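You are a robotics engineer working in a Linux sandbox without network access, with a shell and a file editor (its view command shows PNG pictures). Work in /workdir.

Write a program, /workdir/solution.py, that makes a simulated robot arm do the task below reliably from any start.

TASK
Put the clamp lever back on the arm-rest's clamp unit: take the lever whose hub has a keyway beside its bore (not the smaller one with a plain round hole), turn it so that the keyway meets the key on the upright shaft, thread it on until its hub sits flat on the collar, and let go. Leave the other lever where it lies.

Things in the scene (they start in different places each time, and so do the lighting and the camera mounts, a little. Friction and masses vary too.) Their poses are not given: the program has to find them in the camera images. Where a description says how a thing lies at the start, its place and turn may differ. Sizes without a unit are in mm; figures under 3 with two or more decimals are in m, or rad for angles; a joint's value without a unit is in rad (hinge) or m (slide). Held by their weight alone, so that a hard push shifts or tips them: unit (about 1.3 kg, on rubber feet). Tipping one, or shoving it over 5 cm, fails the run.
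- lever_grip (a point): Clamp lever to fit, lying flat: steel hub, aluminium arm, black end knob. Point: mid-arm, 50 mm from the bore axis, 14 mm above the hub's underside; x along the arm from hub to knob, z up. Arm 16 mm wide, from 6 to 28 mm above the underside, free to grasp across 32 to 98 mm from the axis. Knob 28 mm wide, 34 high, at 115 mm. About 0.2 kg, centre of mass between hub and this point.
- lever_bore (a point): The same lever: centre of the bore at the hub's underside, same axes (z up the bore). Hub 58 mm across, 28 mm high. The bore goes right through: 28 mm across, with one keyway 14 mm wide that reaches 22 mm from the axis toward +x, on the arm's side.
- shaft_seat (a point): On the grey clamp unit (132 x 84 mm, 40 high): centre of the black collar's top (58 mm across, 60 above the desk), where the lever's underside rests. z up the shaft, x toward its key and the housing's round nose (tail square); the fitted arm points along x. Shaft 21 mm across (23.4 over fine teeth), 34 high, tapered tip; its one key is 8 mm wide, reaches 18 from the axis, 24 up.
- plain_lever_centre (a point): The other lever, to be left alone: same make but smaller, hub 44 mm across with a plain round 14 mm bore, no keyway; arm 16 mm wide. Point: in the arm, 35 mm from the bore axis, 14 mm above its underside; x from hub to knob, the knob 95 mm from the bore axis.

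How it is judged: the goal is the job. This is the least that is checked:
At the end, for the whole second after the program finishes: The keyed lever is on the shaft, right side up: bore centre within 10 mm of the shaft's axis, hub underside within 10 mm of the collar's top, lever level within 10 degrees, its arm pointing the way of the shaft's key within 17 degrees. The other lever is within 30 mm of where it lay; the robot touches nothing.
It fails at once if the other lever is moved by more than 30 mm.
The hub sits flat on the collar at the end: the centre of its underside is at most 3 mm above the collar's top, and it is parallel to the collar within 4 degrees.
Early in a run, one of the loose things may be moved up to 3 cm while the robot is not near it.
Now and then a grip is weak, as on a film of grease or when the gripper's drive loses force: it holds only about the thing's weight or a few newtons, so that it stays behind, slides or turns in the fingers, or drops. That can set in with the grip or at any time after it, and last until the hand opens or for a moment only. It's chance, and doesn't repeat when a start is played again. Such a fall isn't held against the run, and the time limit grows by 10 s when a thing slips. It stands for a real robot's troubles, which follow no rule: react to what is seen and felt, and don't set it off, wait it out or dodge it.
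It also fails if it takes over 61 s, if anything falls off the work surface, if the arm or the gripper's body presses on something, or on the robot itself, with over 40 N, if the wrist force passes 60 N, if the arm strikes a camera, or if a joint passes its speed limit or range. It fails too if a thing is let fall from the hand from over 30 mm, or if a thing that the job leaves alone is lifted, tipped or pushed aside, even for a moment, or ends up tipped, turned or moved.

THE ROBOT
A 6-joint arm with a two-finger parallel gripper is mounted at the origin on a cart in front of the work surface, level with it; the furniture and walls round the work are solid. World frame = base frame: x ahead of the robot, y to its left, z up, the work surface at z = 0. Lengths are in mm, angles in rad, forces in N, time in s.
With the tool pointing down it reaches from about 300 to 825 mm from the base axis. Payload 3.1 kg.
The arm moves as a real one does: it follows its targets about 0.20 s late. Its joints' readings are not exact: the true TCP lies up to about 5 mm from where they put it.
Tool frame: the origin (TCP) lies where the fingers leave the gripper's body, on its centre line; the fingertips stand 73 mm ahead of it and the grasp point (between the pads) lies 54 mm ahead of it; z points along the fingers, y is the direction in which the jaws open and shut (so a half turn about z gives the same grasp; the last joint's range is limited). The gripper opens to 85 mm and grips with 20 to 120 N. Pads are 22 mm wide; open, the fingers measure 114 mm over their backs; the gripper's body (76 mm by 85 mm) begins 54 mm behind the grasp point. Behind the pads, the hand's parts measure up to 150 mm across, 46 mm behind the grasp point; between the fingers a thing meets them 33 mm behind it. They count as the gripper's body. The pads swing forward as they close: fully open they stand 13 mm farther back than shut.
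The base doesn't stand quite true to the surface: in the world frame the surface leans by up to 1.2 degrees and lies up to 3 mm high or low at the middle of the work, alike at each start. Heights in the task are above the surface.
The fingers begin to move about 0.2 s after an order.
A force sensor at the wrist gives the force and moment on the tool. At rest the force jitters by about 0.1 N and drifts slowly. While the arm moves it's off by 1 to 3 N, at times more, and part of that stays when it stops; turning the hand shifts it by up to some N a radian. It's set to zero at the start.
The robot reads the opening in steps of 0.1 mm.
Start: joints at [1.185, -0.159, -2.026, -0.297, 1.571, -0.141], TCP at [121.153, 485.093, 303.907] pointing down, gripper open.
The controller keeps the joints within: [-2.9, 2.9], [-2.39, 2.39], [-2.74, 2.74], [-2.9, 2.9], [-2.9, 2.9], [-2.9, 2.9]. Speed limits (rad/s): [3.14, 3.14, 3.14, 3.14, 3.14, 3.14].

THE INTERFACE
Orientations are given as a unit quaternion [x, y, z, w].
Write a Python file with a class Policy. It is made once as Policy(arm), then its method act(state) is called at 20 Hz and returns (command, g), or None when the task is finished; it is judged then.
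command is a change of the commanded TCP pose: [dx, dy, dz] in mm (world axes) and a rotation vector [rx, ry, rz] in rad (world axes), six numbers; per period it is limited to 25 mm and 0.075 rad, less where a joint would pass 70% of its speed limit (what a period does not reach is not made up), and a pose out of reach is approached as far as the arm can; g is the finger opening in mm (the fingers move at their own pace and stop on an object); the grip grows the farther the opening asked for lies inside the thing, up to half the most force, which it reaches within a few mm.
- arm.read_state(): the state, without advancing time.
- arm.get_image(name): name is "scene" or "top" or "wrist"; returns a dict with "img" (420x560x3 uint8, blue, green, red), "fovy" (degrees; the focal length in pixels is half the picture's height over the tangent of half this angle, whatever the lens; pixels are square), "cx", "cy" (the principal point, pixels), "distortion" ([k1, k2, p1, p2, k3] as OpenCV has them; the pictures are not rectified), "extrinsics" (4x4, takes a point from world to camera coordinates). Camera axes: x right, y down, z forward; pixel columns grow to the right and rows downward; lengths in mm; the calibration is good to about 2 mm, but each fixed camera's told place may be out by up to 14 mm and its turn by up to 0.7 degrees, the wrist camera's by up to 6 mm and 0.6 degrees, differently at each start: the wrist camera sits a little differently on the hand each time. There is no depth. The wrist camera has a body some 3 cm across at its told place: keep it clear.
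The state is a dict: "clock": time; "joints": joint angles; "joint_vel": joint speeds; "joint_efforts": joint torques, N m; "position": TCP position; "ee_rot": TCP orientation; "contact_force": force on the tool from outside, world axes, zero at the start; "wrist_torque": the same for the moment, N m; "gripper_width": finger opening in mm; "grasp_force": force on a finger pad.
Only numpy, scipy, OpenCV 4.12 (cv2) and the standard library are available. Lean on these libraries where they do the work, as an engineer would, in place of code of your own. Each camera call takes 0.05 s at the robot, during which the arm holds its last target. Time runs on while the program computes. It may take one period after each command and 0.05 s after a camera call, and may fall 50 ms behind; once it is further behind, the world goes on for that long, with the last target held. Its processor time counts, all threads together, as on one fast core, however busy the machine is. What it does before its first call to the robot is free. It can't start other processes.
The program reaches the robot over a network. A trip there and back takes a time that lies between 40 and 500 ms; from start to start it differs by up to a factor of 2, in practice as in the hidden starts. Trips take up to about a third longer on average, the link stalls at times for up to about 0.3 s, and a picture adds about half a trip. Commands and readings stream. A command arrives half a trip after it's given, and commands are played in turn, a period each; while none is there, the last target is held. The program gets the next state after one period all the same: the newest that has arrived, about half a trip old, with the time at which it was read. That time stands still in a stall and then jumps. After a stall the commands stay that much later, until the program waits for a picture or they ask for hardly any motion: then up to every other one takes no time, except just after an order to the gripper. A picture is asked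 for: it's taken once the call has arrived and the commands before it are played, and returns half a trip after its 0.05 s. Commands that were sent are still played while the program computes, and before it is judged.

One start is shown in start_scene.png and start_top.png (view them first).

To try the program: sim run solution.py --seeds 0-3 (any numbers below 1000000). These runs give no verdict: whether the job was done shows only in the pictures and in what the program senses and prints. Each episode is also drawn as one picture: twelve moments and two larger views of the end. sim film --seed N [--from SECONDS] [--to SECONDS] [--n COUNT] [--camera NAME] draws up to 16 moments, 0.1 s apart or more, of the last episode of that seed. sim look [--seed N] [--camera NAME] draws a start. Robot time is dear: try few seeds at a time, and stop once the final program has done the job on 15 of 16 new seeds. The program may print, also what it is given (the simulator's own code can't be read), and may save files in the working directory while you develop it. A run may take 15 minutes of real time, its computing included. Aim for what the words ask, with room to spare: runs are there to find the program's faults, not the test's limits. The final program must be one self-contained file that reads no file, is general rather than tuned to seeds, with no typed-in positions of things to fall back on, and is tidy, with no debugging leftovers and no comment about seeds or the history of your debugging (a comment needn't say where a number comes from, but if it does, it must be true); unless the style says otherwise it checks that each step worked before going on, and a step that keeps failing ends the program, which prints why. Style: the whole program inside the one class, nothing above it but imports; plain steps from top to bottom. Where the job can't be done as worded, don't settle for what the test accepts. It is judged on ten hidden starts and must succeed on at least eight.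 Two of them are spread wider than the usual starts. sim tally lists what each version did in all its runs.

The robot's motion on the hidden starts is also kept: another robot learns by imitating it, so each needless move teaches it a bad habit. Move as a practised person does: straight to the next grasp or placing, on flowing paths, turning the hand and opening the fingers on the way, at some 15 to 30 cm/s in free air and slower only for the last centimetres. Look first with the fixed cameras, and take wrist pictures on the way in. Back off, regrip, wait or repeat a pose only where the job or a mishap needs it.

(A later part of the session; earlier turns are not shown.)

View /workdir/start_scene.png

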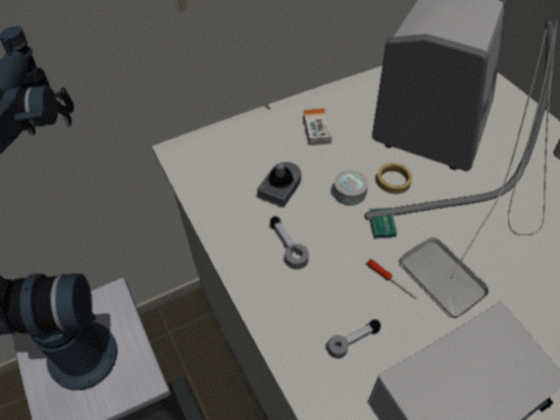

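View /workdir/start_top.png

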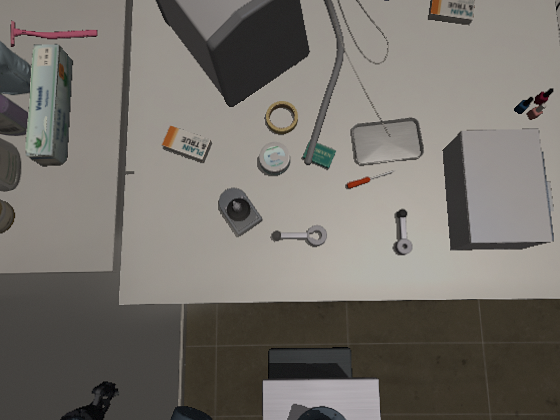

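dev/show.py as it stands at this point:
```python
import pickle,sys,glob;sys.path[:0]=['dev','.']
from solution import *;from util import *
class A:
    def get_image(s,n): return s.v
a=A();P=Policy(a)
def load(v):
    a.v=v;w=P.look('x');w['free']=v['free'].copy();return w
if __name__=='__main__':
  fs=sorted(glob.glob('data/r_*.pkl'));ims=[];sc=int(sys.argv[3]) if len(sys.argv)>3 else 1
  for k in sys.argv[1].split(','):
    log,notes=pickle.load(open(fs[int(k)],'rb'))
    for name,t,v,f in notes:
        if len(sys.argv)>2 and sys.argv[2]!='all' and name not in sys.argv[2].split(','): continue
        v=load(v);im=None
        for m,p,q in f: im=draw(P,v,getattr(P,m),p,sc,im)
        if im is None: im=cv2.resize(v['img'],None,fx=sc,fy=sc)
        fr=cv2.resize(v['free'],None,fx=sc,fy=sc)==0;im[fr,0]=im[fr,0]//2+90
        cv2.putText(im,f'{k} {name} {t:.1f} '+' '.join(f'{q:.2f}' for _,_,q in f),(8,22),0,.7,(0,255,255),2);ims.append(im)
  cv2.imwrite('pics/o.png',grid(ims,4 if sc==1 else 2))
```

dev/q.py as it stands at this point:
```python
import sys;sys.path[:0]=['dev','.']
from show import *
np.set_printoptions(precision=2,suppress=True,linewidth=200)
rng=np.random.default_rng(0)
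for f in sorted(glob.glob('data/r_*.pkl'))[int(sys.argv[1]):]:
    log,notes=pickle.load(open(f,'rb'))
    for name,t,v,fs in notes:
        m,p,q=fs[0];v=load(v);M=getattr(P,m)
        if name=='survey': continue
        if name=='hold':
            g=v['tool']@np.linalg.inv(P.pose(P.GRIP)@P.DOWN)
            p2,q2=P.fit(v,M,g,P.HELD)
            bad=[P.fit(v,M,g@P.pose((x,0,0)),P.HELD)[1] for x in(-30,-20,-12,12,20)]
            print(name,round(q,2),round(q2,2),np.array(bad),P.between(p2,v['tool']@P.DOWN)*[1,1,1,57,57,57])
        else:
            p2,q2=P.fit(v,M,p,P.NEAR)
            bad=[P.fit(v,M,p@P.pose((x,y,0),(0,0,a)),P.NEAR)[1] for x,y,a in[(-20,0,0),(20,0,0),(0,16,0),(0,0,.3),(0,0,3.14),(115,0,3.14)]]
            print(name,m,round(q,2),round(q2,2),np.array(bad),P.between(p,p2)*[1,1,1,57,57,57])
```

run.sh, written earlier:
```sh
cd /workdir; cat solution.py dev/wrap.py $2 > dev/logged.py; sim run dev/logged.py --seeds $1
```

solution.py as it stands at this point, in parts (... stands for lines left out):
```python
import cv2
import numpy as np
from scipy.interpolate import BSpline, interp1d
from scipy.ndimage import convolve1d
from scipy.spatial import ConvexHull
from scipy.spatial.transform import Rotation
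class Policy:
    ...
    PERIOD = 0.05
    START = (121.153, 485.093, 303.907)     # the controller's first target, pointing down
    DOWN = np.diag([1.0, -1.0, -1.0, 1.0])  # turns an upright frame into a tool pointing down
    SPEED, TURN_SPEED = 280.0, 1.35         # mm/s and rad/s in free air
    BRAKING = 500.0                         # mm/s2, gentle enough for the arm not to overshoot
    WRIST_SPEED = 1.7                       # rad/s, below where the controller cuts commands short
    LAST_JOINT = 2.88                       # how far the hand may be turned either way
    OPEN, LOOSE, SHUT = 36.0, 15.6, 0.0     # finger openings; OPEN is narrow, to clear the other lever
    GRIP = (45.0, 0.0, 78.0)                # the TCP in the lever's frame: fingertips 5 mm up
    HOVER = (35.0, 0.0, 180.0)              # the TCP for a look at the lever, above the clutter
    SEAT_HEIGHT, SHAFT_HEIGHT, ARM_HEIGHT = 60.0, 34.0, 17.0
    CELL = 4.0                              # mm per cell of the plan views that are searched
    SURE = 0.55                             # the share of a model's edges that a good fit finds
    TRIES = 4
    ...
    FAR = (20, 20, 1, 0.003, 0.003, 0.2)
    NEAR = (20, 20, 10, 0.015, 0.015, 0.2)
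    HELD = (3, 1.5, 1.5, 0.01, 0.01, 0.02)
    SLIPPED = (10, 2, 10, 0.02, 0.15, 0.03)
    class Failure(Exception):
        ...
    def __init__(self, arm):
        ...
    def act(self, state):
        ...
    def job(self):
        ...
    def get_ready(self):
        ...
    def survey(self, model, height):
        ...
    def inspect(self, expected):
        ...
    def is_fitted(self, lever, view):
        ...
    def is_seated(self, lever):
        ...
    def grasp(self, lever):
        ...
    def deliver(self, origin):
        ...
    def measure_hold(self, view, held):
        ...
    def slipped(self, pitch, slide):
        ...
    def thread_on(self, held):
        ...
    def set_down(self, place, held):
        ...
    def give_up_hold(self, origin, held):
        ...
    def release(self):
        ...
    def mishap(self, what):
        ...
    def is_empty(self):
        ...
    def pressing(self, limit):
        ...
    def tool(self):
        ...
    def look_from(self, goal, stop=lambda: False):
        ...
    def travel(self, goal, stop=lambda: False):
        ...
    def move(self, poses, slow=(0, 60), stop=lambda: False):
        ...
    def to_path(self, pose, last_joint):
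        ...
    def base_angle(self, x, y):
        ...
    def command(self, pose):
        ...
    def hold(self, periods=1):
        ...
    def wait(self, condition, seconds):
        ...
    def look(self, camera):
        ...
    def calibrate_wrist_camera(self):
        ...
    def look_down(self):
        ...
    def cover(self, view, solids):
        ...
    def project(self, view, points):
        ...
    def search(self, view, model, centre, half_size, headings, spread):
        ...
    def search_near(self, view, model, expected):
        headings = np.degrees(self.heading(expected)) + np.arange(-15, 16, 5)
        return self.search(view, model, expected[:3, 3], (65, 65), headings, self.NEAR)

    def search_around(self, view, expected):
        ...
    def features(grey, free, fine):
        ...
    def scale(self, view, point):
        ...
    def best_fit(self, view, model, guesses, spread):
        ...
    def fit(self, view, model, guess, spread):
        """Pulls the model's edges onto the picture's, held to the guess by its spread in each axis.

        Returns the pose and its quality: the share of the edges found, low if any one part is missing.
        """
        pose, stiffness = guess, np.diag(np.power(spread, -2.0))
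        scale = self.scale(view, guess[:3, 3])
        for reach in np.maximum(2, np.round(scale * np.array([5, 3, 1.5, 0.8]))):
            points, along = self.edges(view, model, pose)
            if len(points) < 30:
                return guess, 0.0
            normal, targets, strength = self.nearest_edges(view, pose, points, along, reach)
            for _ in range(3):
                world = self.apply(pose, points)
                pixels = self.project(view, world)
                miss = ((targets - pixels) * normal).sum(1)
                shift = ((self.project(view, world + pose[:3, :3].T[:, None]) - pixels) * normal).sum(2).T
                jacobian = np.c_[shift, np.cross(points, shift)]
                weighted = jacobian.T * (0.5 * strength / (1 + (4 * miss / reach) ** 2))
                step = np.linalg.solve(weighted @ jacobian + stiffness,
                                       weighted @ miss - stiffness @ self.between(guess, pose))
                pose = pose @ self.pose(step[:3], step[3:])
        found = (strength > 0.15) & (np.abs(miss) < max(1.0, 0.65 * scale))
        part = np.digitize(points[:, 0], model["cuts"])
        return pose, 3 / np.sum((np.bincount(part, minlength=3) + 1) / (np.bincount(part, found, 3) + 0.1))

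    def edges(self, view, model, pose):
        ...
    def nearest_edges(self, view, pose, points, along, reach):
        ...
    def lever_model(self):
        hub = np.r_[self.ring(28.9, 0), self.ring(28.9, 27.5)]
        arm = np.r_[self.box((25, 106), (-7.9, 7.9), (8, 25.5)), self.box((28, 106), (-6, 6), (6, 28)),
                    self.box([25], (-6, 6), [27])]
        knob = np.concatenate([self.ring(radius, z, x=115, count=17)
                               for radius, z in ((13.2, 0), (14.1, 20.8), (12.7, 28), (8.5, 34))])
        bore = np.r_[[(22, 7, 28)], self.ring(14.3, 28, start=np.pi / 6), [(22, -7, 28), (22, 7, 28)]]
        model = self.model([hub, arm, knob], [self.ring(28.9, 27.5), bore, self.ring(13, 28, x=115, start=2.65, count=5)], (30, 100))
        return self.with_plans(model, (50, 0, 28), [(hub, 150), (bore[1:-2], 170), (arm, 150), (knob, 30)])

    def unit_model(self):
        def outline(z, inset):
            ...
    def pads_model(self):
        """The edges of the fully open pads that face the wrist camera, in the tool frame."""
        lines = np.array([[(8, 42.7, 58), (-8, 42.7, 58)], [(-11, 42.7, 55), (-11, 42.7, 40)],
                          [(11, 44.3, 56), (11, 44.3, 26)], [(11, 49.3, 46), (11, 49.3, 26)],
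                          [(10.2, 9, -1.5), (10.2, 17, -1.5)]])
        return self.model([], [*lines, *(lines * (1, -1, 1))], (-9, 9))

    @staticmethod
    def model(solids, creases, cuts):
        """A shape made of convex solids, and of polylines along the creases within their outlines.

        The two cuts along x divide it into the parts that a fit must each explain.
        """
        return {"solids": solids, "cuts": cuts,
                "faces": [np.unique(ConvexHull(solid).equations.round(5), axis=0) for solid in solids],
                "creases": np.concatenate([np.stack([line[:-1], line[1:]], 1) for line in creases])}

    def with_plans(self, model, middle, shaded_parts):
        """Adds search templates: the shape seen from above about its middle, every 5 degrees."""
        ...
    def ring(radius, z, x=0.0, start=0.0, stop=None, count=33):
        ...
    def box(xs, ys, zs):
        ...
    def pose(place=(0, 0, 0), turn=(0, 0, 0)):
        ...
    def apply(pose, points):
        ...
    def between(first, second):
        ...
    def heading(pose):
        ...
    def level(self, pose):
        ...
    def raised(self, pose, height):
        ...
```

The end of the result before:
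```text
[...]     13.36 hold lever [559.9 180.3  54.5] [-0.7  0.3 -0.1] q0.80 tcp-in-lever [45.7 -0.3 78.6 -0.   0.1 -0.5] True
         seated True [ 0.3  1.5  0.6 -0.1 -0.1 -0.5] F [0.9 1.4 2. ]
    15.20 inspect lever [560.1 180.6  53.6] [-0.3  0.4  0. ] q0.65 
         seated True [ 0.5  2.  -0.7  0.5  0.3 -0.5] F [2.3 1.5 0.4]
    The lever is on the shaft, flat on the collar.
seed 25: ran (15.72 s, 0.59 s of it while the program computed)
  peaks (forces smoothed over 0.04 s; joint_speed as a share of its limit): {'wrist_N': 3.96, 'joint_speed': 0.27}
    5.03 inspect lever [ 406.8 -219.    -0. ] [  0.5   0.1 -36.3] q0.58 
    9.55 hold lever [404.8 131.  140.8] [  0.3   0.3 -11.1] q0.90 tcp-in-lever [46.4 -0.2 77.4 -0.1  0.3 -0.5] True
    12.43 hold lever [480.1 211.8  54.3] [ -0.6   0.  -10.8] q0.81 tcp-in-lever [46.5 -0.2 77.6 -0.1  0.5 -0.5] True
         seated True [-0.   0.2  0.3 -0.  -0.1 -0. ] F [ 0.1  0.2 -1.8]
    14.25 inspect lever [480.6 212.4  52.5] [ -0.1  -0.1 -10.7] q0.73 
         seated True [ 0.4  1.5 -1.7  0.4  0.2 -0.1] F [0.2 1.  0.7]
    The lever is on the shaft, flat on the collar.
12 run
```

```bash
cd /workdir; python3 - <<'E'
import sys;sys.path[:0]=['dev','.']
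from show import *
np.set_printoptions(precision=2,suppress=True,linewidth=200)
ims=[]
for f in sorted(glob.glob('data/r_*.pkl'))[-12:]:
    log,notes=pickle.load(open(f,'rb'))
    for n in notes:
        if n[0]=='inspect' and n[3][0][2]<.66:
            v=load(n[2]);p=n[3][0][1];c=P.project(v,P.apply(p,(50,0,20)))*4;ims.append(cv2.getRectSubPix(draw(P,v,P.lever,p,4),(440,1100),(float(c[0]),float(c[1]))))
    if sum(n[0]=='inspect' for n in notes)>2 and notes[2][3][0][2]>.6:
        for s,T,g in log[100:165:2]: print(round(s['clock'],2),s['position'],T[2,3].round(),g,s['gripper_width'].__round__(1),round(s['grasp_force'],1),s['contact_force'])
cv2.imwrite('pics/o.png',np.hstack(ims))
E
sim film --seed 14 --from 6.8 --to 8.3 --n 12 --camera wrist
```

View /workdir/pics/o.png

View /workdir/pics/part_2_14.png

```text
6.77 [641.41 -86.48  77.47] 77.0 0.0 23.0 0.0 [-0.2   0.95  0.03]
6.87 [641.32 -86.49  77.24] 77.0 0.0 18.8 0.0 [-0.13  0.8  -0.04]
6.97 [641.39 -86.62  77.42] 77.0 0.0 15.2 33.5 [-1.15  0.18  3.46]
7.07 [641.52 -86.6   77.52] 80.0 0.0 14.7 60.4 [0.18 0.99 2.12]
7.17 [641.52 -86.66  77.59] 90.0 0.0 14.7 60.3 [-0.02 -0.11  1.21]
7.27 [641.47 -86.62  77.45] 110.0 0.0 15.7 10.9 [0.41 0.22 0.69]
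7.37 [641.44 -86.61  77.39] 135.0 0.0 15.9 7.0 [0.08 0.45 0.5 ]
7.47 [641.43 -86.61  77.39] 163.0 0.0 15.9 6.9 [0.11 0.46 0.5 ]
7.57 [640.22 -86.37  77.2 ] 187.0 0.0 15.9 6.7 [ 0.15  0.37 -1.44]
7.67 [639.29 -86.08  85.95] 203.0 0.0 15.9 5.3 [-0.29  1.2  -1.29]
7.77 [638.2  -85.84 102.65] 211.0 0.0 11.8 0.0 [-0.48  0.6  -0.45]
8.34 [644.29 -33.56 203.24] 210.0 36.0 -0.0 0.0 [ 2.12 14.02  0.42]
8.44 [644.74 -34.61 206.4 ] 209.0 36.0 0.0 0.0 [-0.25  0.64  0.13]
8.54 [644.96 -37.1  208.05] 204.0 36.0 0.0 0.0 [-0.28  0.49 -0.14]
8.64 [644.92 -40.   209.05] 195.0 36.0 0.0 0.0 [-1.12 -4.48 -0.31]
8.74 [645.23 -37.83 209.67] 187.0 36.0 0.0 0.0 [0.14 0.72 0.07]
8.84 [645.29 -37.12 209.81] 182.0 36.0 8.3 0.0 [-0.22  0.9  -0.01]
8.94 [645.41 -37.42 209.94] 179.0 36.0 23.3 0.0 [-0.27  0.93 -0.34]
9.04 [644.   -39.56 207.56] 179.0 36.0 35.8 0.0 [-0.2   1.34  0.01]
9.14 [639.93 -49.34 201.52] 178.0 36.0 36.0 0.0 [-0.19  0.73 -0.6 ]
9.72 [628.07 -84.45 179.12] 176.0 36.0 36.0 0.0 [-0.2   0.73  0.02]
9.82 [628.03 -84.3  178.88] 166.0 36.0 36.0 0.0 [-0.16  0.79  0.06]
9.92 [628.02 -84.2  178.74] 148.0 36.0 36.0 0.0 [-0.26  0.83 -0.04]
10.02 [628.02 -84.17 178.66] 127.0 36.0 36.0 0.0 [-0.22  0.7   0.01]
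10.12 [628.3  -84.22 178.06] 109.0 36.0 36.0 0.0 [-0.18  0.46  0.49]
10.22 [629.4  -84.46 174.34] 96.0 36.0 36.0 0.0 [-0.39  1.    0.7 ]
10.32 [631.59 -84.98 164.  ] 87.0 36.0 36.0 0.0 [0.09 1.41 0.36]
10.42 [634.32 -85.67 147.28] 81.0 36.0 36.0 0.0 [0.05 0.23 0.19]
10.52 [636.82 -86.31 128.61] 77.0 36.0 36.0 0.0 [0.28 0.31 0.21]
10.62 [638.68 -86.78 112.1 ] 77.0 36.0 36.0 0.0 [-0.1   0.29  0.4 ]
10.72 [639.86 -87.08  99.17] 77.0 26 36.0 0.0 [ 0.28  0.78 -0.81]
10.82 [640.6  -87.25  89.92] 77.0 22 36.0 0.0 [ 0.45  0.65 -0.24]
10.92 [641.07 -86.62  83.59] 77.0 18 36.0 0.0 [-0.21  1.11  0.1 ]
picture: /workdir/pics/part_2_14.png
```

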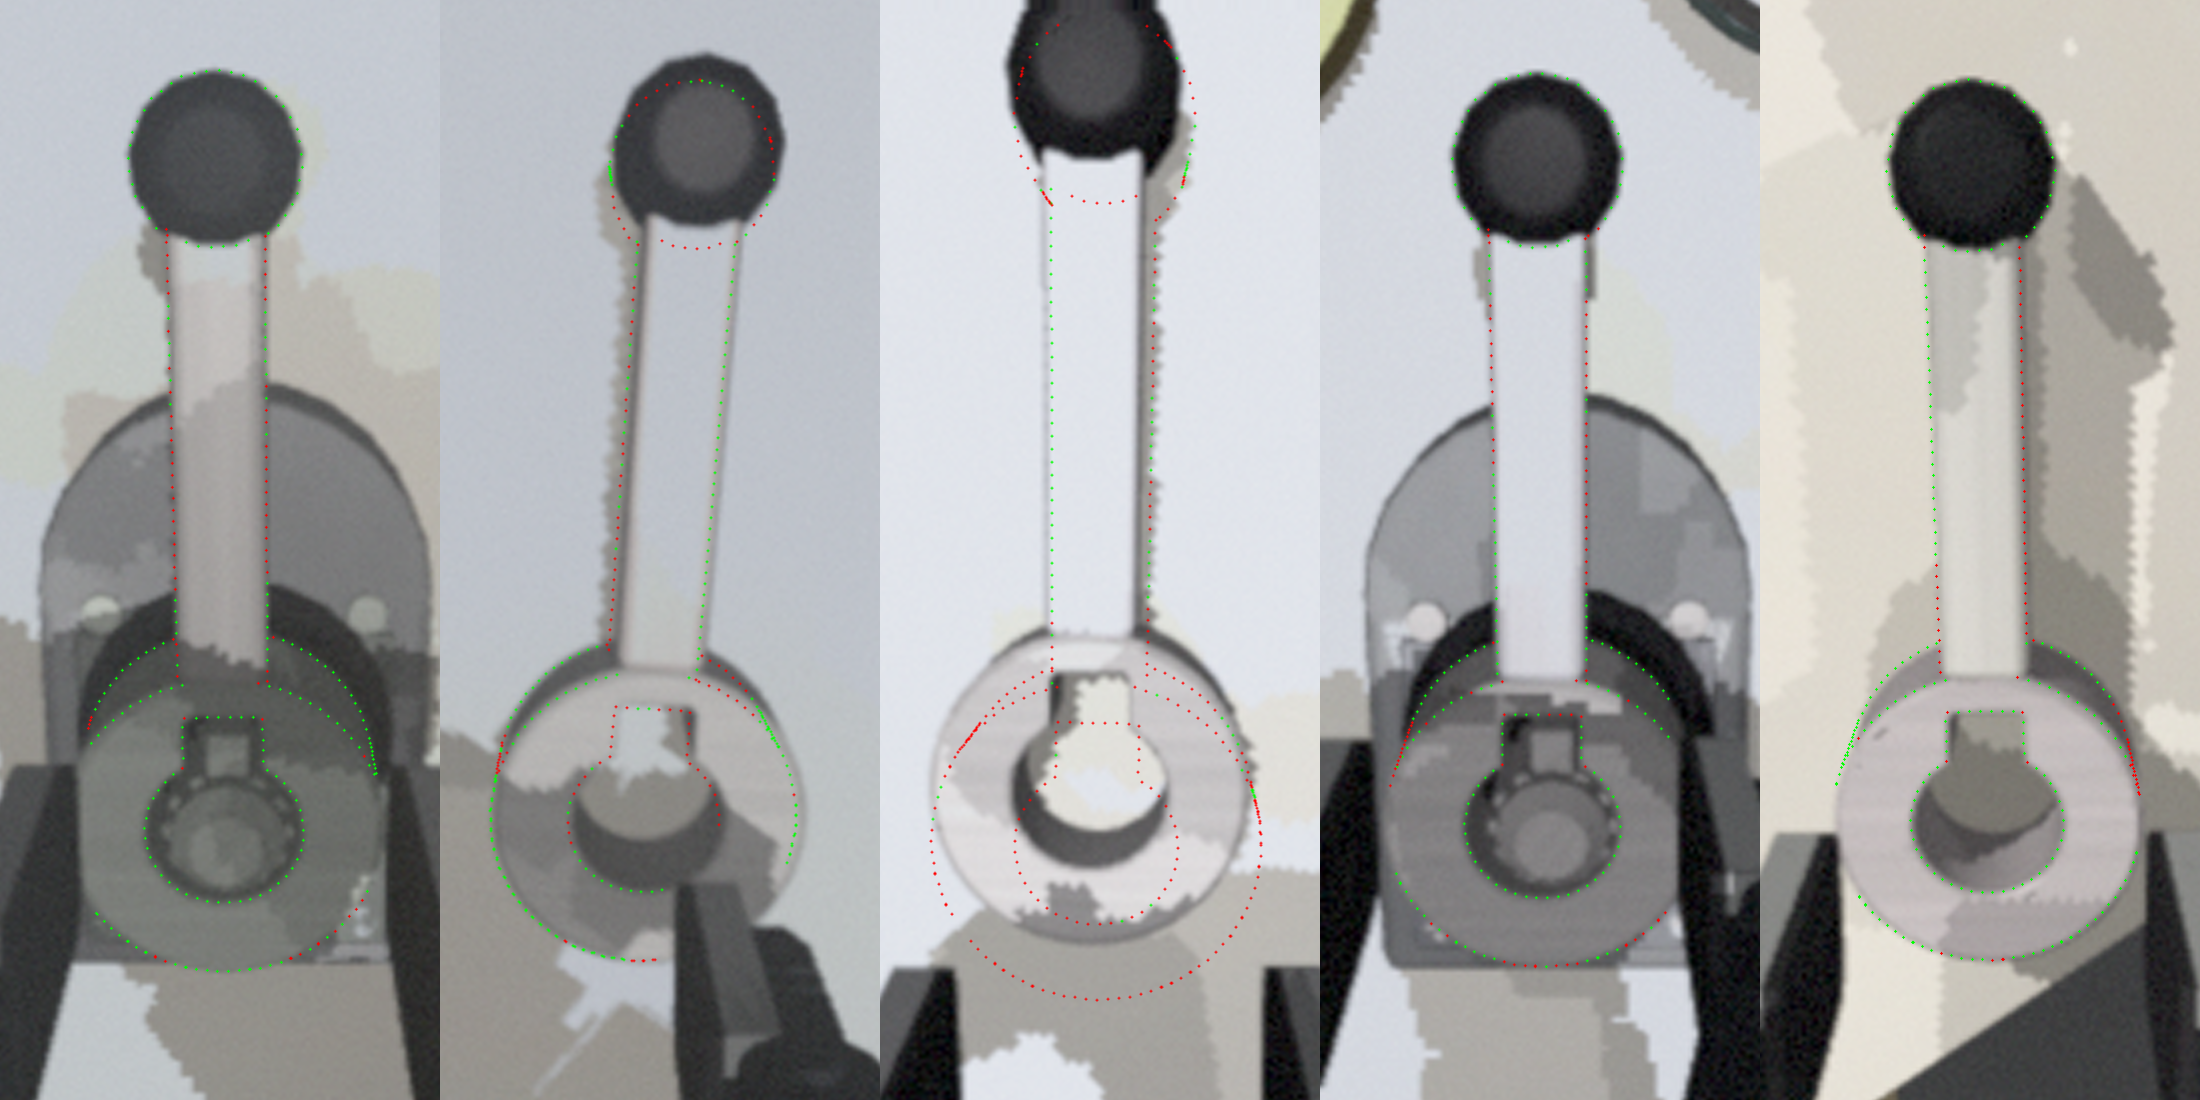

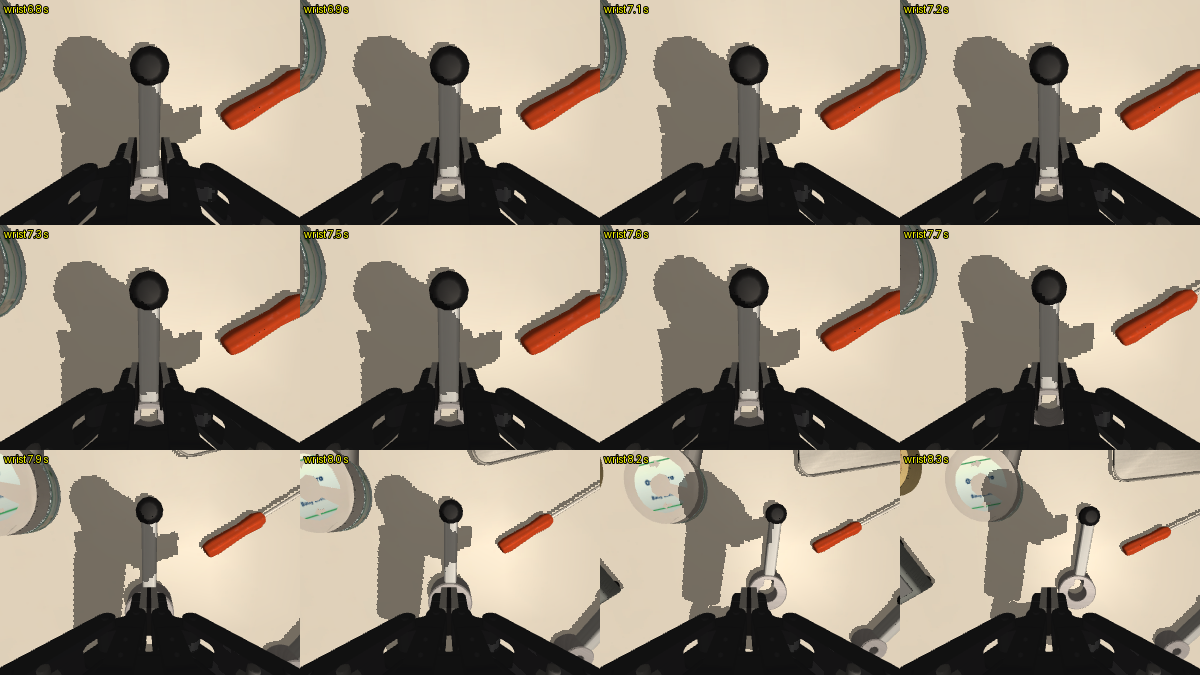

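```bash
cd /workdir; python3 - <<'E'
s=open('solution.py').read()
s=s.replace("""        return self.search(view, model, expected[:3, 3], (65, 65), headings, self.NEAR)""","""        centre = self.apply(expected, model["middle"] * (1, 1, 0))
        return self.search(view, model, centre, (70, 70), headings, self.NEAR)""")
s=s.replace("(-7.9, 7.9)","(-7.5, 7.5)").replace("max(1.0, 0.65 * scale)","max(1.0, 0.85 * scale)")
open('solution.py','w').write(s)
E
cat > dev/stress.py <<'E'
import sys;sys.path[:0]=['dev','.']
from show import *
from multiprocessing import Pool
cv2.setNumThreads(1)
np.set_printoptions(precision=2,suppress=True,linewidth=200)
def run(f):
    rng=np.random.default_rng(0);out=[]
    log,notes=pickle.load(open(f,'rb'))
    for k,(name,t,v,fs) in enumerate(notes):
        m,p,q=fs[0]
        if name not in('inspect','deliver'): continue
        v=load(v);M=getattr(P,m);r=[]
        for i in range(6):
            e=P.level(p)@P.pose(rng.uniform(-1,1,3)*(35,35,9),(0,0,rng.uniform(-.08,.08)));r.append(P.search_near(v,M,e))
        b=max(r,key=lambda a:a[1]);err=np.abs([P.between(b[0],x[0]) for x in r]).max(0)*[1,1,1,57,57,57]
        out.append((f[-11:-4],k,name,b[1],min(x[1] for x in r),err))
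    return out
R=sum(Pool(4).map(run,sorted(glob.glob('data/r_*.pkl'))[int(sys.argv[1]):]),[])
for r in R:
    if r[4]<.62 or r[5][:3].max()>1.8: print(r[0],r[1],r[2],round(r[3],2),round(r[4],2),r[5])
for n in('inspect','deliver'):
    a=[r for r in R if r[2]==n and r[3]>.5];print(n,len(a),np.percentile([r[4] for r in a],[0,5,25,50]),np.percentile([r[5] for r in a],[50,90],axis=0))
E
OMP_NUM_THREADS=1 python3 dev/stress.py 0
```

```text
24_1883 2 inspect 0.71 0.53 [0.13 0.06 0.25 0.13 0.11 0.22]
35_2068 2 inspect 0.61 0.57 [0.4  0.99 2.06 0.69 0.23 0.99]
55_2065 2 inspect 0.57 0.44 [0.16 0.17 0.23 0.2  0.07 1.01]
97_2111 2 inspect 0.8 0.6 [0.11 0.04 0.18 0.1  0.07 0.26]
76_2246 2 inspect 0.7 0.58 [0.26 0.3  0.42 0.23 0.15 0.84]
19_2268 2 inspect 0.62 0.48 [0.46 0.03 0.66 0.42 0.24 0.96]
19_2268 3 inspect 0.69 0.09 [2.3  0.78 4.13 0.16 0.52 1.5 ]
19_2268 5 inspect 0.64 0.46 [0.14 0.07 0.26 0.48 0.06 0.93]
57_2309 2 inspect 0.57 0.44 [0.16 0.17 0.23 0.2  0.07 1.01]
58_2308 2 inspect 0.73 0.54 [0.24 0.29 0.4  0.23 0.13 0.88]
85_2346 4 inspect 0.04 0.0 [66.65 36.32 17.41  0.31  0.4  12.28]
85_2346 6 inspect 0.03 0.01 [11.59  1.41 12.14  0.1   0.01  0.86]
85_2346 10 inspect 0.33 0.23 [0.29 1.62 6.24 0.23 0.26 0.66]
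85_2346 11 inspect 0.28 0.19 [ 0.81  2.43 10.91  0.06  0.34  1.53]
85_2346 13 inspect 0.31 0.15 [ 5.63  5.39 15.61  0.25  0.21  4.8 ]
85_2346 14 inspect 0.29 0.2 [4.16 5.2  7.38 0.26 0.36 4.3 ]
85_2346 16 inspect 0.32 0.2 [ 1.29  3.02 14.3   0.17  0.07  1.75]
85_2346 20 inspect 0.09 0.07 [ 6.97 11.4  25.6   0.11  0.03 14.02]
71_2369 4 inspect 0.76 0.36 [ 3.9   1.81 19.12  0.56  0.27  1.1 ]
71_2369 6 inspect 0.78 0.56 [0.2  0.21 0.41 0.25 0.06 0.26]
21_2502 2 inspect 0.56 0.47 [0.26 0.21 0.4  0.27 0.11 1.28]
98_2526 2 inspect 0.78 0.58 [0.26 0.13 0.42 0.12 0.09 0.52]
98_2531 2 inspect 0.71 0.58 [0.13 0.23 0.29 0.12 0.08 0.18]
09_2528 2 inspect 0.61 0.6 [0.02 0.   0.03 0.02 0.01 0.01]
11_2530 2 inspect 0.67 0.24 [ 1.93  2.96 12.36  0.47  0.22  3.65]
58_2569 2 inspect 0.61 0.54 [0.02 0.4  1.66 0.28 0.34 0.14]
71_2572 2 inspect 0.55 0.43 [0.36 0.33 0.54 0.48 0.28 1.59]
29_2575 2 inspect 0.63 0.57 [0.1  0.03 0.19 0.11 0.08 0.23]
01_2606 2 inspect 0.7 0.68 [0.2  1.88 0.9  1.52 0.27 0.64]
inspect 74 [0.09 0.43 0.6  0.71] [[0.06 0.04 0.17 0.08 0.06 0.1 ]
 [0.26 0.3  0.6  0.46 0.26 0.98]]
deliver 35 [0.74 0.8  0.9  0.93] [[0.01 0.01 0.03 0.   0.01 0.01]
 [0.02 0.03 0.06 0.02 0.02 0.04]]
```

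```bash
cd /workdir; python3 - <<'E'
import sys;sys.path[:0]=['dev','.']
from show import *
np.set_printoptions(precision=2,suppress=True,linewidth=200)
ims=[];H=[]
for f in sorted(glob.glob('data/r_*.pkl')):
    log,notes=pickle.load(open(f,'rb'));n=notes[2];v=load(n[2]);p,q=P.search_near(v,P.lever,P.level(n[3][0][1]))
    pts,al=P.edges(v,P.lever,p);nm,tg,st=P.nearest_edges(v,p,pts,al,2);px=P.project(v,P.apply(p,pts));miss=np.linalg.norm(tg-px,axis=1)
    part=np.digitize(pts[:,0],(30,100));ok=(st>.15)&(miss<1.25)
    out=np.sign(((P.project(v,P.apply(p,pts*(1,1.1,1)))-px)*(tg-px)).sum(1))*miss/P.scale(v,p[:3,3]);H+=list(out[(part==1)&(st>.15)])
    if q<.72 and f[-11:-4] in('24_1883','35_2068','55_2065','09_2528','71_2572','58_2569'):
        print(f[-11:-4],q,np.bincount(part,ok)/np.bincount(part),np.bincount(part,st>.15)/np.bincount(part))
        c=P.project(v,P.apply(p,(50,0,20)))*4;ims.append(cv2.getRectSubPix(draw(P,v,P.lever,p,4),(360,1050),(float(c[0]),float(c[1]))))
print(np.histogram(H,np.arange(-2,2.1,.25)))
cv2.imwrite('pics/o.png',np.hstack(ims))
E
```

View /workdir/pics/o.png

```text
24_1883 0.5914779147518049 [0.93 0.87 0.46] [0.96 0.99 0.91]
35_2068 0.6360612161521468 [0.85 0.79 0.72] [0.91 0.94 0.94]
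55_2065 0.5574466764748284 [0.89 0.87 0.44] [0.93 0.96 0.91]
09_2528 0.5967967077507095 [0.95 0.49 0.92] [0.97 0.91 0.96]
58_2569 0.5668007910769689 [0.88 0.66 0.87] [0.89 0.93 0.91]
71_2572 0.4403286248047869 [0.85 0.74 0.27] [0.88 0.97 0.63]
(array([ 31,  29,  31,  76, 187, 182, 226, 187, 243, 310, 275, 309, 107,  34,  16,   6]), array([-2.  , -1.75, -1.5 , -1.25, -1.  , -0.75, -0.5 , -0.25,  0.  ,  0.25,  0.5 ,  0.75,  1.  ,  1.25,  1.5 ,  1.75,  2.  ]))
```

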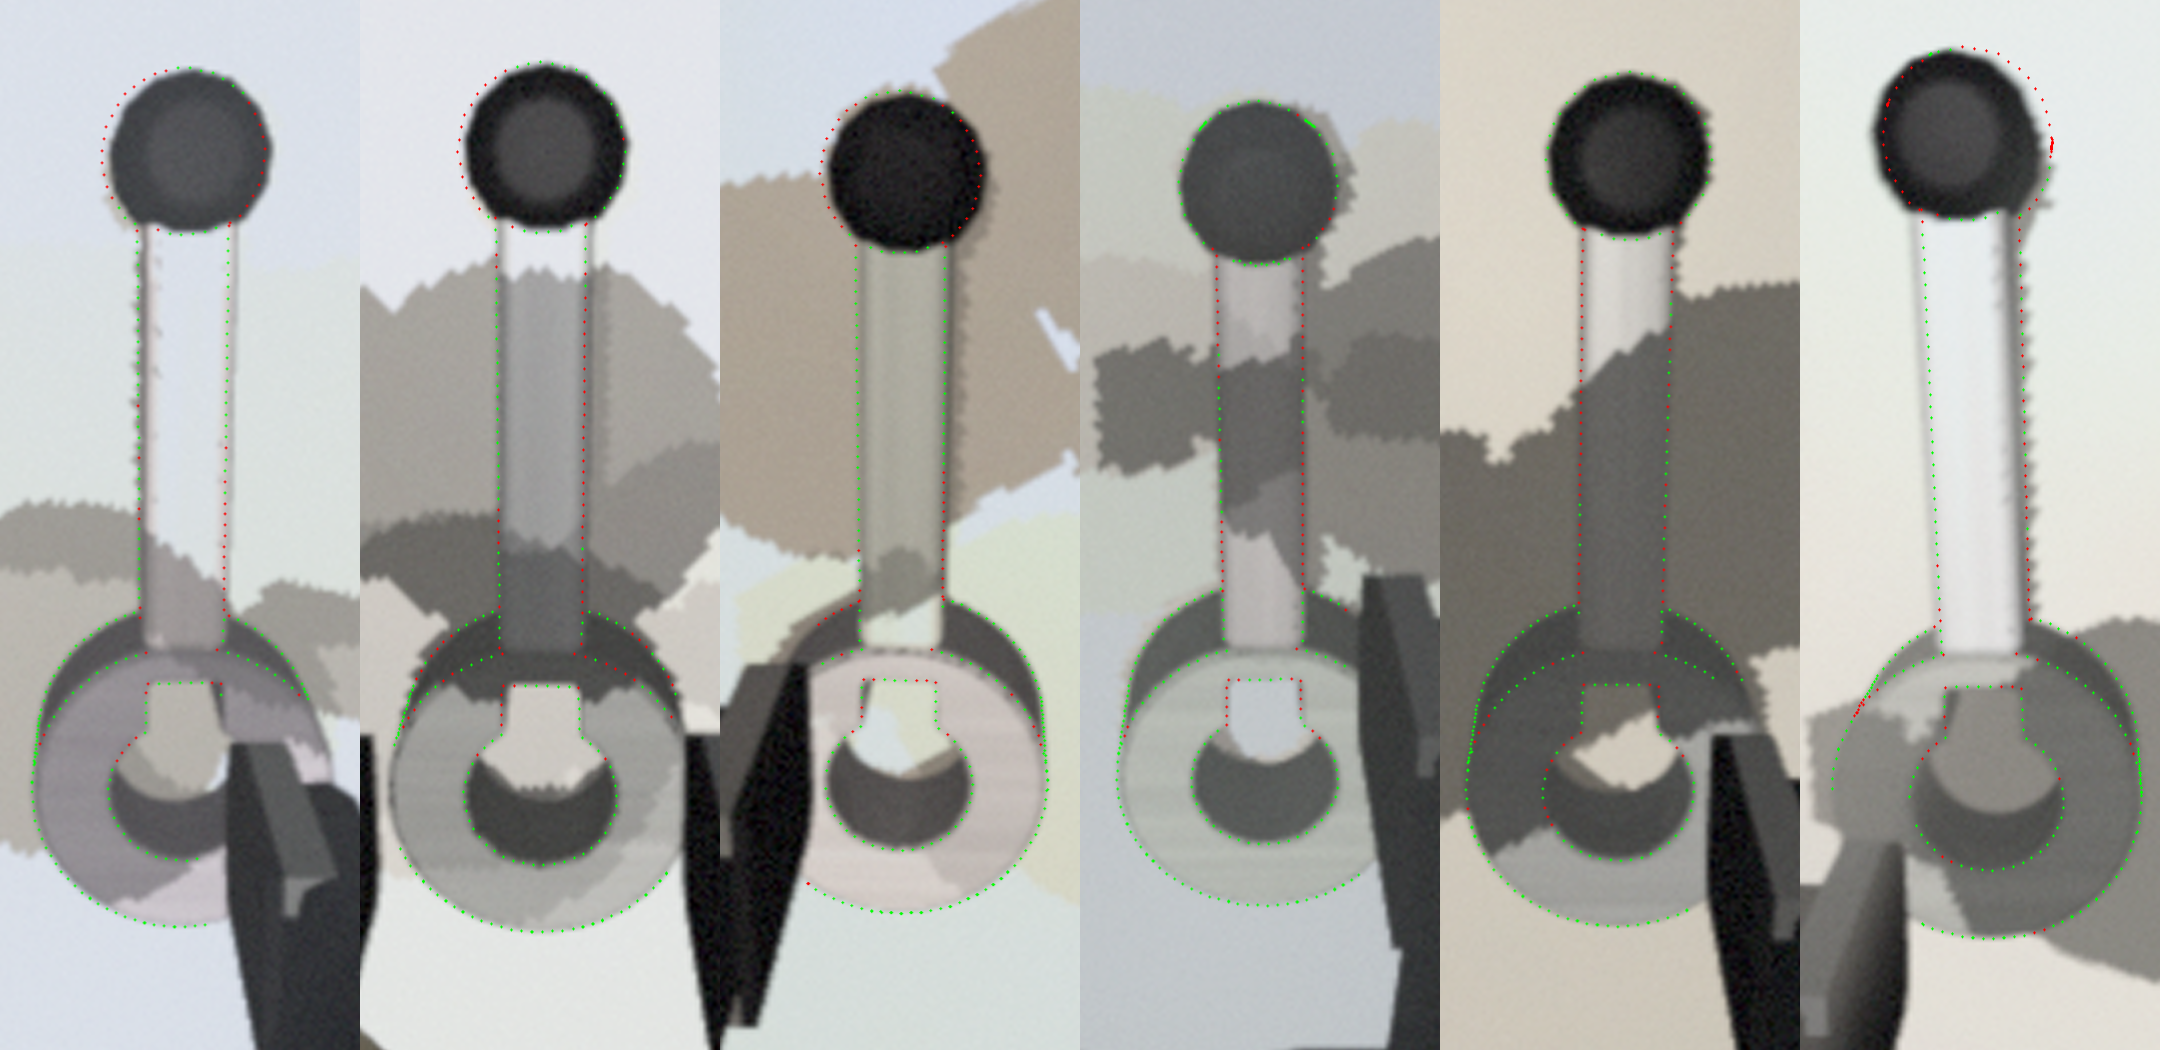

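```bash
cd /workdir; python3 - <<'E'
s=open('solution.py').read()
s=s.replace("(-7.5, 7.5)","(-7.8, 7.8)").replace("max(1.0, 0.85 * scale)","max(1.0, 0.7 * scale) * np.sqrt(doubt)")
s=s.replace("""            normal, targets, strength = self.nearest_edges(view, pose, points, along, reach)
""","""            normal, targets, strength = self.nearest_edges(view, pose, points, along, reach)
            doubt = np.where(np.digitize(points[:, 0], model["rounded"]) == 1, 3.0, 1.0)
""")
s=s.replace("(0.5 * strength / (1 + (4 * miss / reach) ** 2))","(0.5 * strength / (doubt ** 2 + (4 * miss / reach) ** 2))")
s=s.replace("def model(solids, creases, cuts):","def model(solids, creases, cuts, rounded=(0, 0)):").replace('"cuts": cuts,','"cuts": cuts, "rounded": rounded,')
s=s.replace("""parts that a fit must each explain.
""","""parts that a fit must each explain.
        Within the rounded stretch of x, shading blurs where the edges are.
""")
s=s.replace("count=5)], (30, 100))","count=5)], (30, 100), (30, 101))")
s=s.replace("np.array([5, 3, 1.5, 0.8])","np.array([6, 4, 2.5, 1.5, 0.8])")
open('solution.py','w').write(s)
E
OMP_NUM_THREADS=1 python3 dev/stress.py 0; python3 dev/q.py 0 | grep hold | cut -c1-100 | sort -k3 -n | head -30
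```

```text
19_2268 3 inspect 0.79 0.53 [0.39 0.14 0.56 0.03 0.41 0.27]
85_2346 4 inspect 0.04 0.0 [64.38 58.56 18.54  0.08  0.44 27.89]
85_2346 6 inspect 0.02 0.01 [12.36  1.58 12.03  0.07  0.03  0.97]
85_2346 10 inspect 0.26 0.24 [0.5  0.84 7.6  0.11 0.41 0.26]
85_2346 11 inspect 0.28 0.18 [4.55 2.5  5.27 0.05 0.42 0.86]
85_2346 13 inspect 0.38 0.19 [ 5.3   4.32 13.19  0.18  0.27  2.13]
85_2346 14 inspect 0.32 0.19 [3.71 1.43 8.19 0.3  0.25 1.17]
85_2346 16 inspect 0.35 0.19 [ 5.29  4.36 14.97  0.26  0.29  2.05]
85_2346 20 inspect 0.08 0.01 [38.83 17.26 18.76  0.11  0.02 22.64]
inspect 74 [0.53 0.75 0.83 0.86] [[0.01 0.01 0.06 0.01 0.02 0.  ]
 [0.04 0.03 0.11 0.05 0.04 0.02]]
deliver 35 [0.73 0.79 0.88 0.92] [[0.01 0.01 0.03 0.   0.   0.  ]
 [0.01 0.02 0.06 0.01 0.02 0.02]]
hold 0.31 0.04 [0.05 0.04 0.06 0.01 0.01] [44.65 -2.16 78.25  0.05  0.01 -1.29]
hold 0.18 0.2 [0.06 0.09 0.01 0.05 0.  ] [45.12 -1.92 76.93  0.1   0.13 -0.83]
hold 0.71 0.43 [0.08 0.17 0.19 0.13 0.03] [43.35 -0.31 74.4  -0.05  0.82 -0.31]
hold 0.83 0.54 [0.1  0.1  0.04 0.03 0.02] [47.59  0.25 79.03 -0.02 -0.15 -0.14]
hold 0.66 0.56 [0.1  0.09 0.15 0.01 0.03] [46.37  0.31 78.87 -0.02 -0.18 -0.21]
hold 0.77 0.62 [0.1  0.16 0.35 0.01 0.01] [44.6  -0.26 77.37  0.02  0.13  0.07]
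hold 0.67 0.64 [0.01 0.15 0.08 0.12 0.03] [44.49 -0.16 78.5   0.01 -0.11 -0.14]
hold 0.66 0.66 [0.09 0.15 0.21 0.06 0.03] [45.24  0.41 78.95 -0.05 -0.27 -0.29]
hold 0.72 0.67 [0.1  0.3  0.26 0.11 0.03] [45.77  0.13 77.95 -0.03  0.09  0.02]
hold 0.84 0.68 [0.1  0.13 0.05 0.01 0.01] [44.59 -0.05 78.01 -0.01  0.19 -0.15]
hold 0.84 0.68 [0.11 0.06 0.12 0.01 0.04] [45.16  0.01 78.8  -0.01 -0.09 -0.09]
hold 0.63 0.7 [0.12 0.1  0.21 0.01 0.01] [44.49 -0.12 78.56 -0.05 -0.06 -0.39]
hold 0.76 0.7 [0.1  0.15 0.23 0.06 0.03] [44.33 -0.05 78.57 -0.15 -0.04 -1.54]
hold 0.78 0.7 [0.09 0.12 0.18 0.12 0.03] [44.77 -0.17 78.84  0.02 -0.13 -0.23]
hold 0.85 0.7 [0.16 0.04 0.24 0.12 0.03] [45.85  0.62 79.21 -0.09 -0.06 -0.22]
hold 0.68 0.71 [0.07 0.09 0.34 0.06 0.03] [45.89  0.09 78.19 -0.03  0.08  0.14]
hold 0.76 0.71 [0.16 0.1  0.18 0.07 0.03] [45.51  0.49 79.37 -0.07 -0.08 -0.08]
hold 0.78 0.73 [0.16 0.19 0.17 0.05 0.02] [43.29  0.58 73.08 -0.16  0.67 -0.83]
hold 0.75 0.75 [0.18 0.1  0.13 0.01 0.05] [44.33 -0.16 78.28  0.04  0.03  0.16]
hold 0.78 0.75 [0.12 0.16 0.31 0.01 0.03] [44.54 -0.45 78.99  0.02 -0.14 -0.04]
hold 0.83 0.75 [0.17 0.19 0.35 0.1  0.02] [45.08 -0.36 78.39  0.03 -0.05 -0.28]
hold 0.64 0.76 [0.12 0.18 0.11 0.06 0.03] [44.49 -0.22 79.18 -0.   -0.13 -0.09]
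hold 0.66 0.76 [0.09 0.23 0.23 0.02 0.03] [45.78 -0.2  78.41 -0.04  0.02 -0.35]
hold 0.76 0.76 [0.16 0.1  0.31 0.26 0.  ] [41.95 -0.03 78.52  0.02  0.16  0.12]
hold 0.69 0.77 [0.09 0.15 0.26 0.11 0.03] [45.45 -0.16 77.3   0.02  0.07 -0.32]
hold 0.72 0.77 [0.1  0.1  0.04 0.06 0.03] [45.81 -0.16 78.73  0.01  0.12  0.09]
hold 0.79 0.77 [0.1  0.09 0.24 0.07 0.02] [44.58 -0.07 78.63 -0.03 -0.14 -0.29]
hold 0.69 0.78 [0.09 0.09 0.34 0.12 0.03] [44.52 -0.08 78.62 -0.02 -0.14 -0.17]
hold 0.85 0.78 [0.13 0.27 0.13 0.2  0.04] [45.14  0.09 78.46 -0.01 -0.01  0.12]
hold 0.87 0.78 [0.09 0.11 0.36 0.01 0.02] [45.66  0.41 78.26 -0.12  0.12 -0.8 ]
```

```bash
cd /workdir; cat > dev/fD.py <<'E'
class Policy(Policy):
    n=0;k=0;count=0;plan=None;TRIES=6
    rng=np.random.default_rng()
    LO,HI,MAX=14,50,4
    def act(s,st):
        c=super().act(st)
        if c is None: return c
        if s.opening==0 and s.count<s.MAX:
            if s.plan is None: s.plan=(s.rng.integers(s.LO,s.HI)+12,s.rng.choice([15.97,16.0,16.2]),s.rng.choice([4,10,14]));s.n=0
            s.n+=1
            if s.n==s.plan[0]: print('WEAK',round(st['clock'],1),s.plan)
            if 0<=s.n-s.plan[0]<s.plan[2]: return c[0],s.plan[1]
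        elif s.opening>20 and s.plan is not None: s.plan=None;s.count+=1
        return c
E
bash dev/run.sh 16,18,19,21 dev/fD.py | grep -v -e survey -e pads -e printed -e deliver -e is_fitted
```

```text
seed 16: ran (51.05 s, 2.96 s of it while the program computed)
  peaks (forces smoothed over 0.04 s; joint_speed as a share of its limit): {'wrist_N': 24.04, 'joint_speed': 0.4}
    5.38 inspect lever [ 530.7 -155.4   -0.1] [  -0.2   -0.2 -115.8] q0.87 
    WEAK 9.1 (np.int64(47), np.float64(15.97), np.int64(14))
    9.97 hold lever [454.5 202.1  64.3] [  0.2 -74.2 -14.9] q0.03 tcp-in-lever [151.8   0.   33.3  -0.   74.1  -0. ] False
    The lever has turned in the fingers: setting it down to grasp it afresh.
    13.64 inspect lever [558.1 -97.1  -0.6] [  0.   -0.  -99.7] q0.05 
    13.64 search_around lever [ 382.9 -113.2   -5.3] [  0.1  -0.1 -34.1] q0.19 
    15.35 inspect lever [558.9 -93.1   2.8] [  -0.     0.  -109.6] q0.08 
    15.35 search_around lever [509.2 -61.3 -10.7] [ 0.   0.3 18.8] q0.25 
    18.75 inspect lever [550.8 192.2  -5.3] [-0.6  0.4 11.1] q0.89 
    22.44 hold lever [427.3 213.4 143.1] [ -0.3  -0.1 -11.3] q0.78 tcp-in-lever [46.6  0.2 76.  -0.   0.4 -0. ] True
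    WEAK 22.8 (np.int64(45), np.float64(16.0), np.int64(4))
    The hub did not go down onto the collar.
    The lever has slipped out of the fingers.
    25.25 inspect lever [499.2 271.1   8.7] [  0.1   0.1 -15.4] q0.01 
    25.25 search_around lever [531.6  85.4  -2. ] [-0.6  0.6 20.3] q0.31 
    26.95 inspect lever [413.1 230.9 -13.7] [-0.1 -0.   4.2] q0.16 
    26.95 search_around lever [530.5  84.1  -3.4] [ 0.1  0.8 18.8] q0.87 
    28.93 inspect lever [531.8  84.8  -3.5] [-0.3  0.6 18.7] q0.87 
    WEAK 31.8 (np.int64(30), np.float64(15.97), np.int64(14))
    32.68 hold lever [439.4 220.2  85.6] [ -0.2 -50.4 -10. ] q0.56 tcp-in-lever [121.5  -0.5  52.6  -0.3  50.2  -0.4] False
    The lever has turned in the fingers: setting it down to grasp it afresh.
    37.05 inspect lever [588.3 104.5  -8.8] [-0.3 -0.5 21. ] q0.78 
    The lever has slipped out of the fingers.
    41.15 inspect lever [588.2 104.8  -4.2] [-0.2  0.6 20.8] q0.86 
    44.95 hold lever [430.5 224.5 134.1] [ -0.1   0.6 -10.6] q0.84 tcp-in-lever [45.1  0.3 78.4 -0.1 -0.1 -0. ] True
    47.77 hold lever [501.6 277.   53.5] [ -1.    0.3 -12.6] q0.88 tcp-in-lever [45.   0.1 79.1 -0.1 -0.1 -0. ] True
         seated True [ 0.4  0.9  0.8  0.1 -0.1 -0.1] F [-4.7  2.2  3.5]
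    49.57 inspect lever [501.3 277.3  53.4] [ -0.3   0.7 -12.6] q0.88 
         seated True [ 0.3  1.  -0.3  0.8  0.4  0.1] F [-3.4  3.3 -0. ]
    The lever is on the shaft, flat on the collar.
seed 18: ran (28.62 s, 3.76 s of it while the program computed)
  peaks (forces smoothed over 0.04 s; joint_speed as a share of its limit): {'wrist_N': 3.99, 'joint_speed': 0.52}
    4.88 inspect lever [ 548.5 -166.7   -0.7] [-0.   0.6 40.1] q0.86 
    9.04 hold lever [500.7 112.8 141.6] [ -0.    0.3 -32.1] q0.80 tcp-in-lever [45.  -0.  78.2  0.  -0.   0.4] True
    WEAK 8.7 (np.int64(48), np.float64(16.0), np.int64(14))
    The hub did not go down onto the collar.
    The lever has slipped out of the fingers.
    11.95 inspect lever [581.5  50.8  11.3] [ -0.4  -0.2 -26.6] q0.15 
    11.95 search_around lever [572.5  48.9  -0.5] [ 0.1  0.  -8.6] q0.35 
    13.68 inspect lever [575.4  49.    7.4] [ -0.2  -0.2 -23.4] q0.11 
    13.68 search_around lever [573.3  49.2   2.4] [ 0.2 -0.2 -7.7] q0.42 
    16.66 inspect lever [576.7  48.   11.4] [ 0.3 -0.  -5.6] q0.53 
    16.66 search_around lever [576.6  48.1  11. ] [ 0.2 -0.2 -5.6] q0.52 
    18.39 inspect lever [574.3  48.5   9.6] [-0.  -0.1 -6.7] q0.53 
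    18.39 search_around lever [574.2  48.5   9.3] [ 0.  -0.  -6.5] q0.53 
    22.01 inspect lever [ 455.9 -246.6    3.1] [  0.1   0.1 -13.9] q0.19 
    22.01 search_around lever [ 455.9 -246.7    3.1] [  0.1   0.1 -13.9] q0.20 
    23.74 inspect lever [ 453.6 -245.1    1.1] [ -0.    0.  -26.5] q0.19 
    23.74 search_around lever [ 429.4 -246.5   -5. ] [-0.  -0.1 -8.7] q0.22 
    26.89 inspect lever [574.2  49.5  -0.2] [ 0.2 -0.1 -7.9] q0.36 
    26.89 search_around lever [574.2  49.5  -0.1] [ 0.2 -0.1 -7.9] q0.35 
    Stopped: the keyed lever cannot be found lying right side up
seed 19: ran (54.91 s, 2.77 s of it while the program computed)
  peaks (forces smoothed over 0.04 s; joint_speed as a share of its limit): {'wrist_N': 12.51, 'joint_speed': 0.35}
    5.67 inspect lever [ 655.5 -130.1   -1.9] [  -0.1   -0.1 -155.5] q0.71 
    WEAK 9.5 (np.int64(49), np.float64(15.97), np.int64(10))
    10.37 hold lever [513.9 244.3  85.2] [  0.6 -53.9 -38. ] q0.68 tcp-in-lever [125.9   0.6  56.6  -0.2  54.    0.1] False
    The lever has turned in the fingers: setting it down to grasp it afresh.
    14.03 inspect lever [ 626.4 -188.5    7.1] [   0.1   -0.1 -157.8] q0.00 
    14.03 search_around lever [549.9  83.7  -1.8] [  0.3  -0.1 -59.8] q0.49 
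    15.71 inspect lever [ 625.2 -188.5    8.2] [  -0.1   -0.1 -157.3] q0.00 
    15.71 search_around lever [548.6  84.2  -2.6] [ -0.3  -0.5 -59.8] q0.85 
    18.06 inspect lever [547.5  83.2  -4.2] [ -0.3  -0.7 -59.5] q0.84 
    21.94 hold lever [501.1 252.6 144.8] [  0.   -0.3 -35.5] q0.90 tcp-in-lever [45.1  0.6 75.9 -0.1  0.3 -0.2] True
    WEAK 22.7 (np.int64(57), np.float64(15.97), np.int64(14))
    The hub did not go down onto the collar.
    25.81 hold lever [473.5 239.5 126.8] [ -0.4  -7.2 -37.2] q0.85 tcp-in-lever [54.6  0.4 75.6 -0.2  7.3  0.2] False
    The lever has turned in the fingers: setting it down to grasp it afresh.
    30.69 inspect lever [547.8  84.4  -2.9] [ -0.2  -1.1 -59.6] q0.88 
    34.48 hold lever [465.9 239.6 135.2] [ -0.1  -0.1 -36.4] q0.89 tcp-in-lever [45.1  0.4 77.4 -0.   0.1 -0.2] True
    WEAK 34.9 (np.int64(48), np.float64(16.2), np.int64(10))
    The hub did not go down onto the collar.
    The lever has slipped out of the fingers.
    37.59 inspect lever [539.8 327.3  -4.8] [  0.    0.1 -44.3] q0.10 
    37.59 search_around lever [397.6 196.6   4.2] [  0.3  -0.  -45. ] q0.24 
    39.27 inspect lever [508.6 327.3   0. ] [  0.1  -0.  -36.8] q0.12 
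    39.27 search_around lever [393.7 195.2  -7.5] [ -0.2   0.2 -47.7] q0.80 
    41.27 inspect lever [394.1 193.8  -6.9] [ -0.2  -0.1 -47.1] q0.85 
    The lever has slipped out of the fingers.
    45.27 inspect lever [391.3 191.9  -6.5] [ -0.1  -0.  -47.9] q0.87 
    48.82 hold lever [455.  235.5 132.9] [ -0.3  -0.  -37. ] q0.88 tcp-in-lever [45.3  0.5 77.  -0.1  0.2 -0.1] True
    51.63 hold lever [552.1 263.   52.9] [ -1.   -0.5 -36.1] q0.89 tcp-in-lever [45.3  0.1 77.1 -0.1  0.2  0.2] True
         seated True [ 0.2  0.9  0.8  0.  -0.1 -0.4] F [-0.2 -2.1  0.4]
    53.43 inspect lever [552.4 263.   53. ] [ -0.3   0.2 -35.5] q0.87 
         seated True [ 1.5  1.3  0.4  0.8  0.8 -0. ] F [ 0.2 -1.9  0. ]
    The lever is on the shaft, flat on the collar.
seed 21: stopped at 49.79 s: the force at the wrist passed 60 N (49.79 s, 2.06 s of it while the program computed)
  peaks (forces smoothed over 0.04 s; joint_speed as a share of its limit): {'wrist_N': 60.27, 'joint_speed': 0.69}
    5.12 inspect lever [599.2 -50.2  -2.4] [ -0.6   0.4 -41.8] q0.91 
    9.49 hold lever [517.2 204.7 142.5] [ -0.    0.1 -33. ] q0.89 tcp-in-lever [45.1  0.6 78.  -0.1  0.1 -0.4] True
    WEAK 10.0 (np.int64(58), np.float64(15.97), np.int64(4))
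    The hub did not go down onto the collar.
    12.83 hold lever [540.8 190.3 114.5] [ -0.3 -27.1 -33.6] q0.69 tcp-in-lever [76.9 -0.  74.2 -0.2 26.8 -0.2] False
    The lever has turned in the fingers: setting it down to grasp it afresh.
    18.55 inspect lever [598.3 -50.3  -2.6] [ -0.4   0.4 -41.5] q0.91 
    WEAK 22.0 (np.int64(41), np.float64(16.0), np.int64(4))
    22.82 hold lever [526.6 188.  124.2] [ -0.5 -25.2 -33.2] q0.62 tcp-in-lever [73.5 -0.9 63.   0.5 25.4  0.3] False
    The lever has turned in the fingers: setting it down to grasp it afresh.
    27.68 inspect lever [592.5 -45.3  -2.6] [ -0.3   0.3 -41.2] q0.91 
    31.96 hold lever [521.5 190.2 135.2] [ -0.    0.1 -32.8] q0.85 tcp-in-lever [45.   0.6 77.8 -0.1  0.1 -0.4] True
    WEAK 32.7 (np.int64(61), np.float64(16.2), np.int64(4))
    The hub did not go down onto the collar.
    The lever has slipped out of the fingers.
    37.17 inspect lever [526.2 211.9  -1.7] [ -0.1  -0.1 -20.4] q0.22 
    37.17 search_around lever [518.7 133.4 -17.1] [  -0.4   -0.1 -117.1] q0.16 
    38.99 inspect lever [523.9 231.7   2.4] [  0.    0.1 -30.1] q0.10 
    38.99 search_around lever [514.8 132.4  -0.3] [  -0.3   -0.5 -109.8] q0.81 
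    41.20 inspect lever [513.6 133.2  -3.3] [  -0.4   -1.1 -109.6] q0.73 
    WEAK 44.6 (np.int64(41), np.float64(16.2), np.int64(14))
    45.37 hold lever [521.4 190.5 135.6] [ -0.7  -1.  -37.2] q0.86 tcp-in-lever [44.7 -0.1 74.2 -0.   0.8 -0.3] True
    The hub did not go down onto the collar.
    The lever has slipped out of the fingers.
    48.48 inspect lever [542.3 176.9  -2.5] [ -0.4  -0.6 -25.3] q0.84 
seed 16 drawn, picture: /workdir/pics/film_66_16.png
seed 18 drawn, picture: /workdir/pics/film_66_18.png
seed 19 drawn, picture: /workdir/pics/film_66_19.png
seed 21 drawn, picture: /workdir/pics/film_66_21.png
4 run
```

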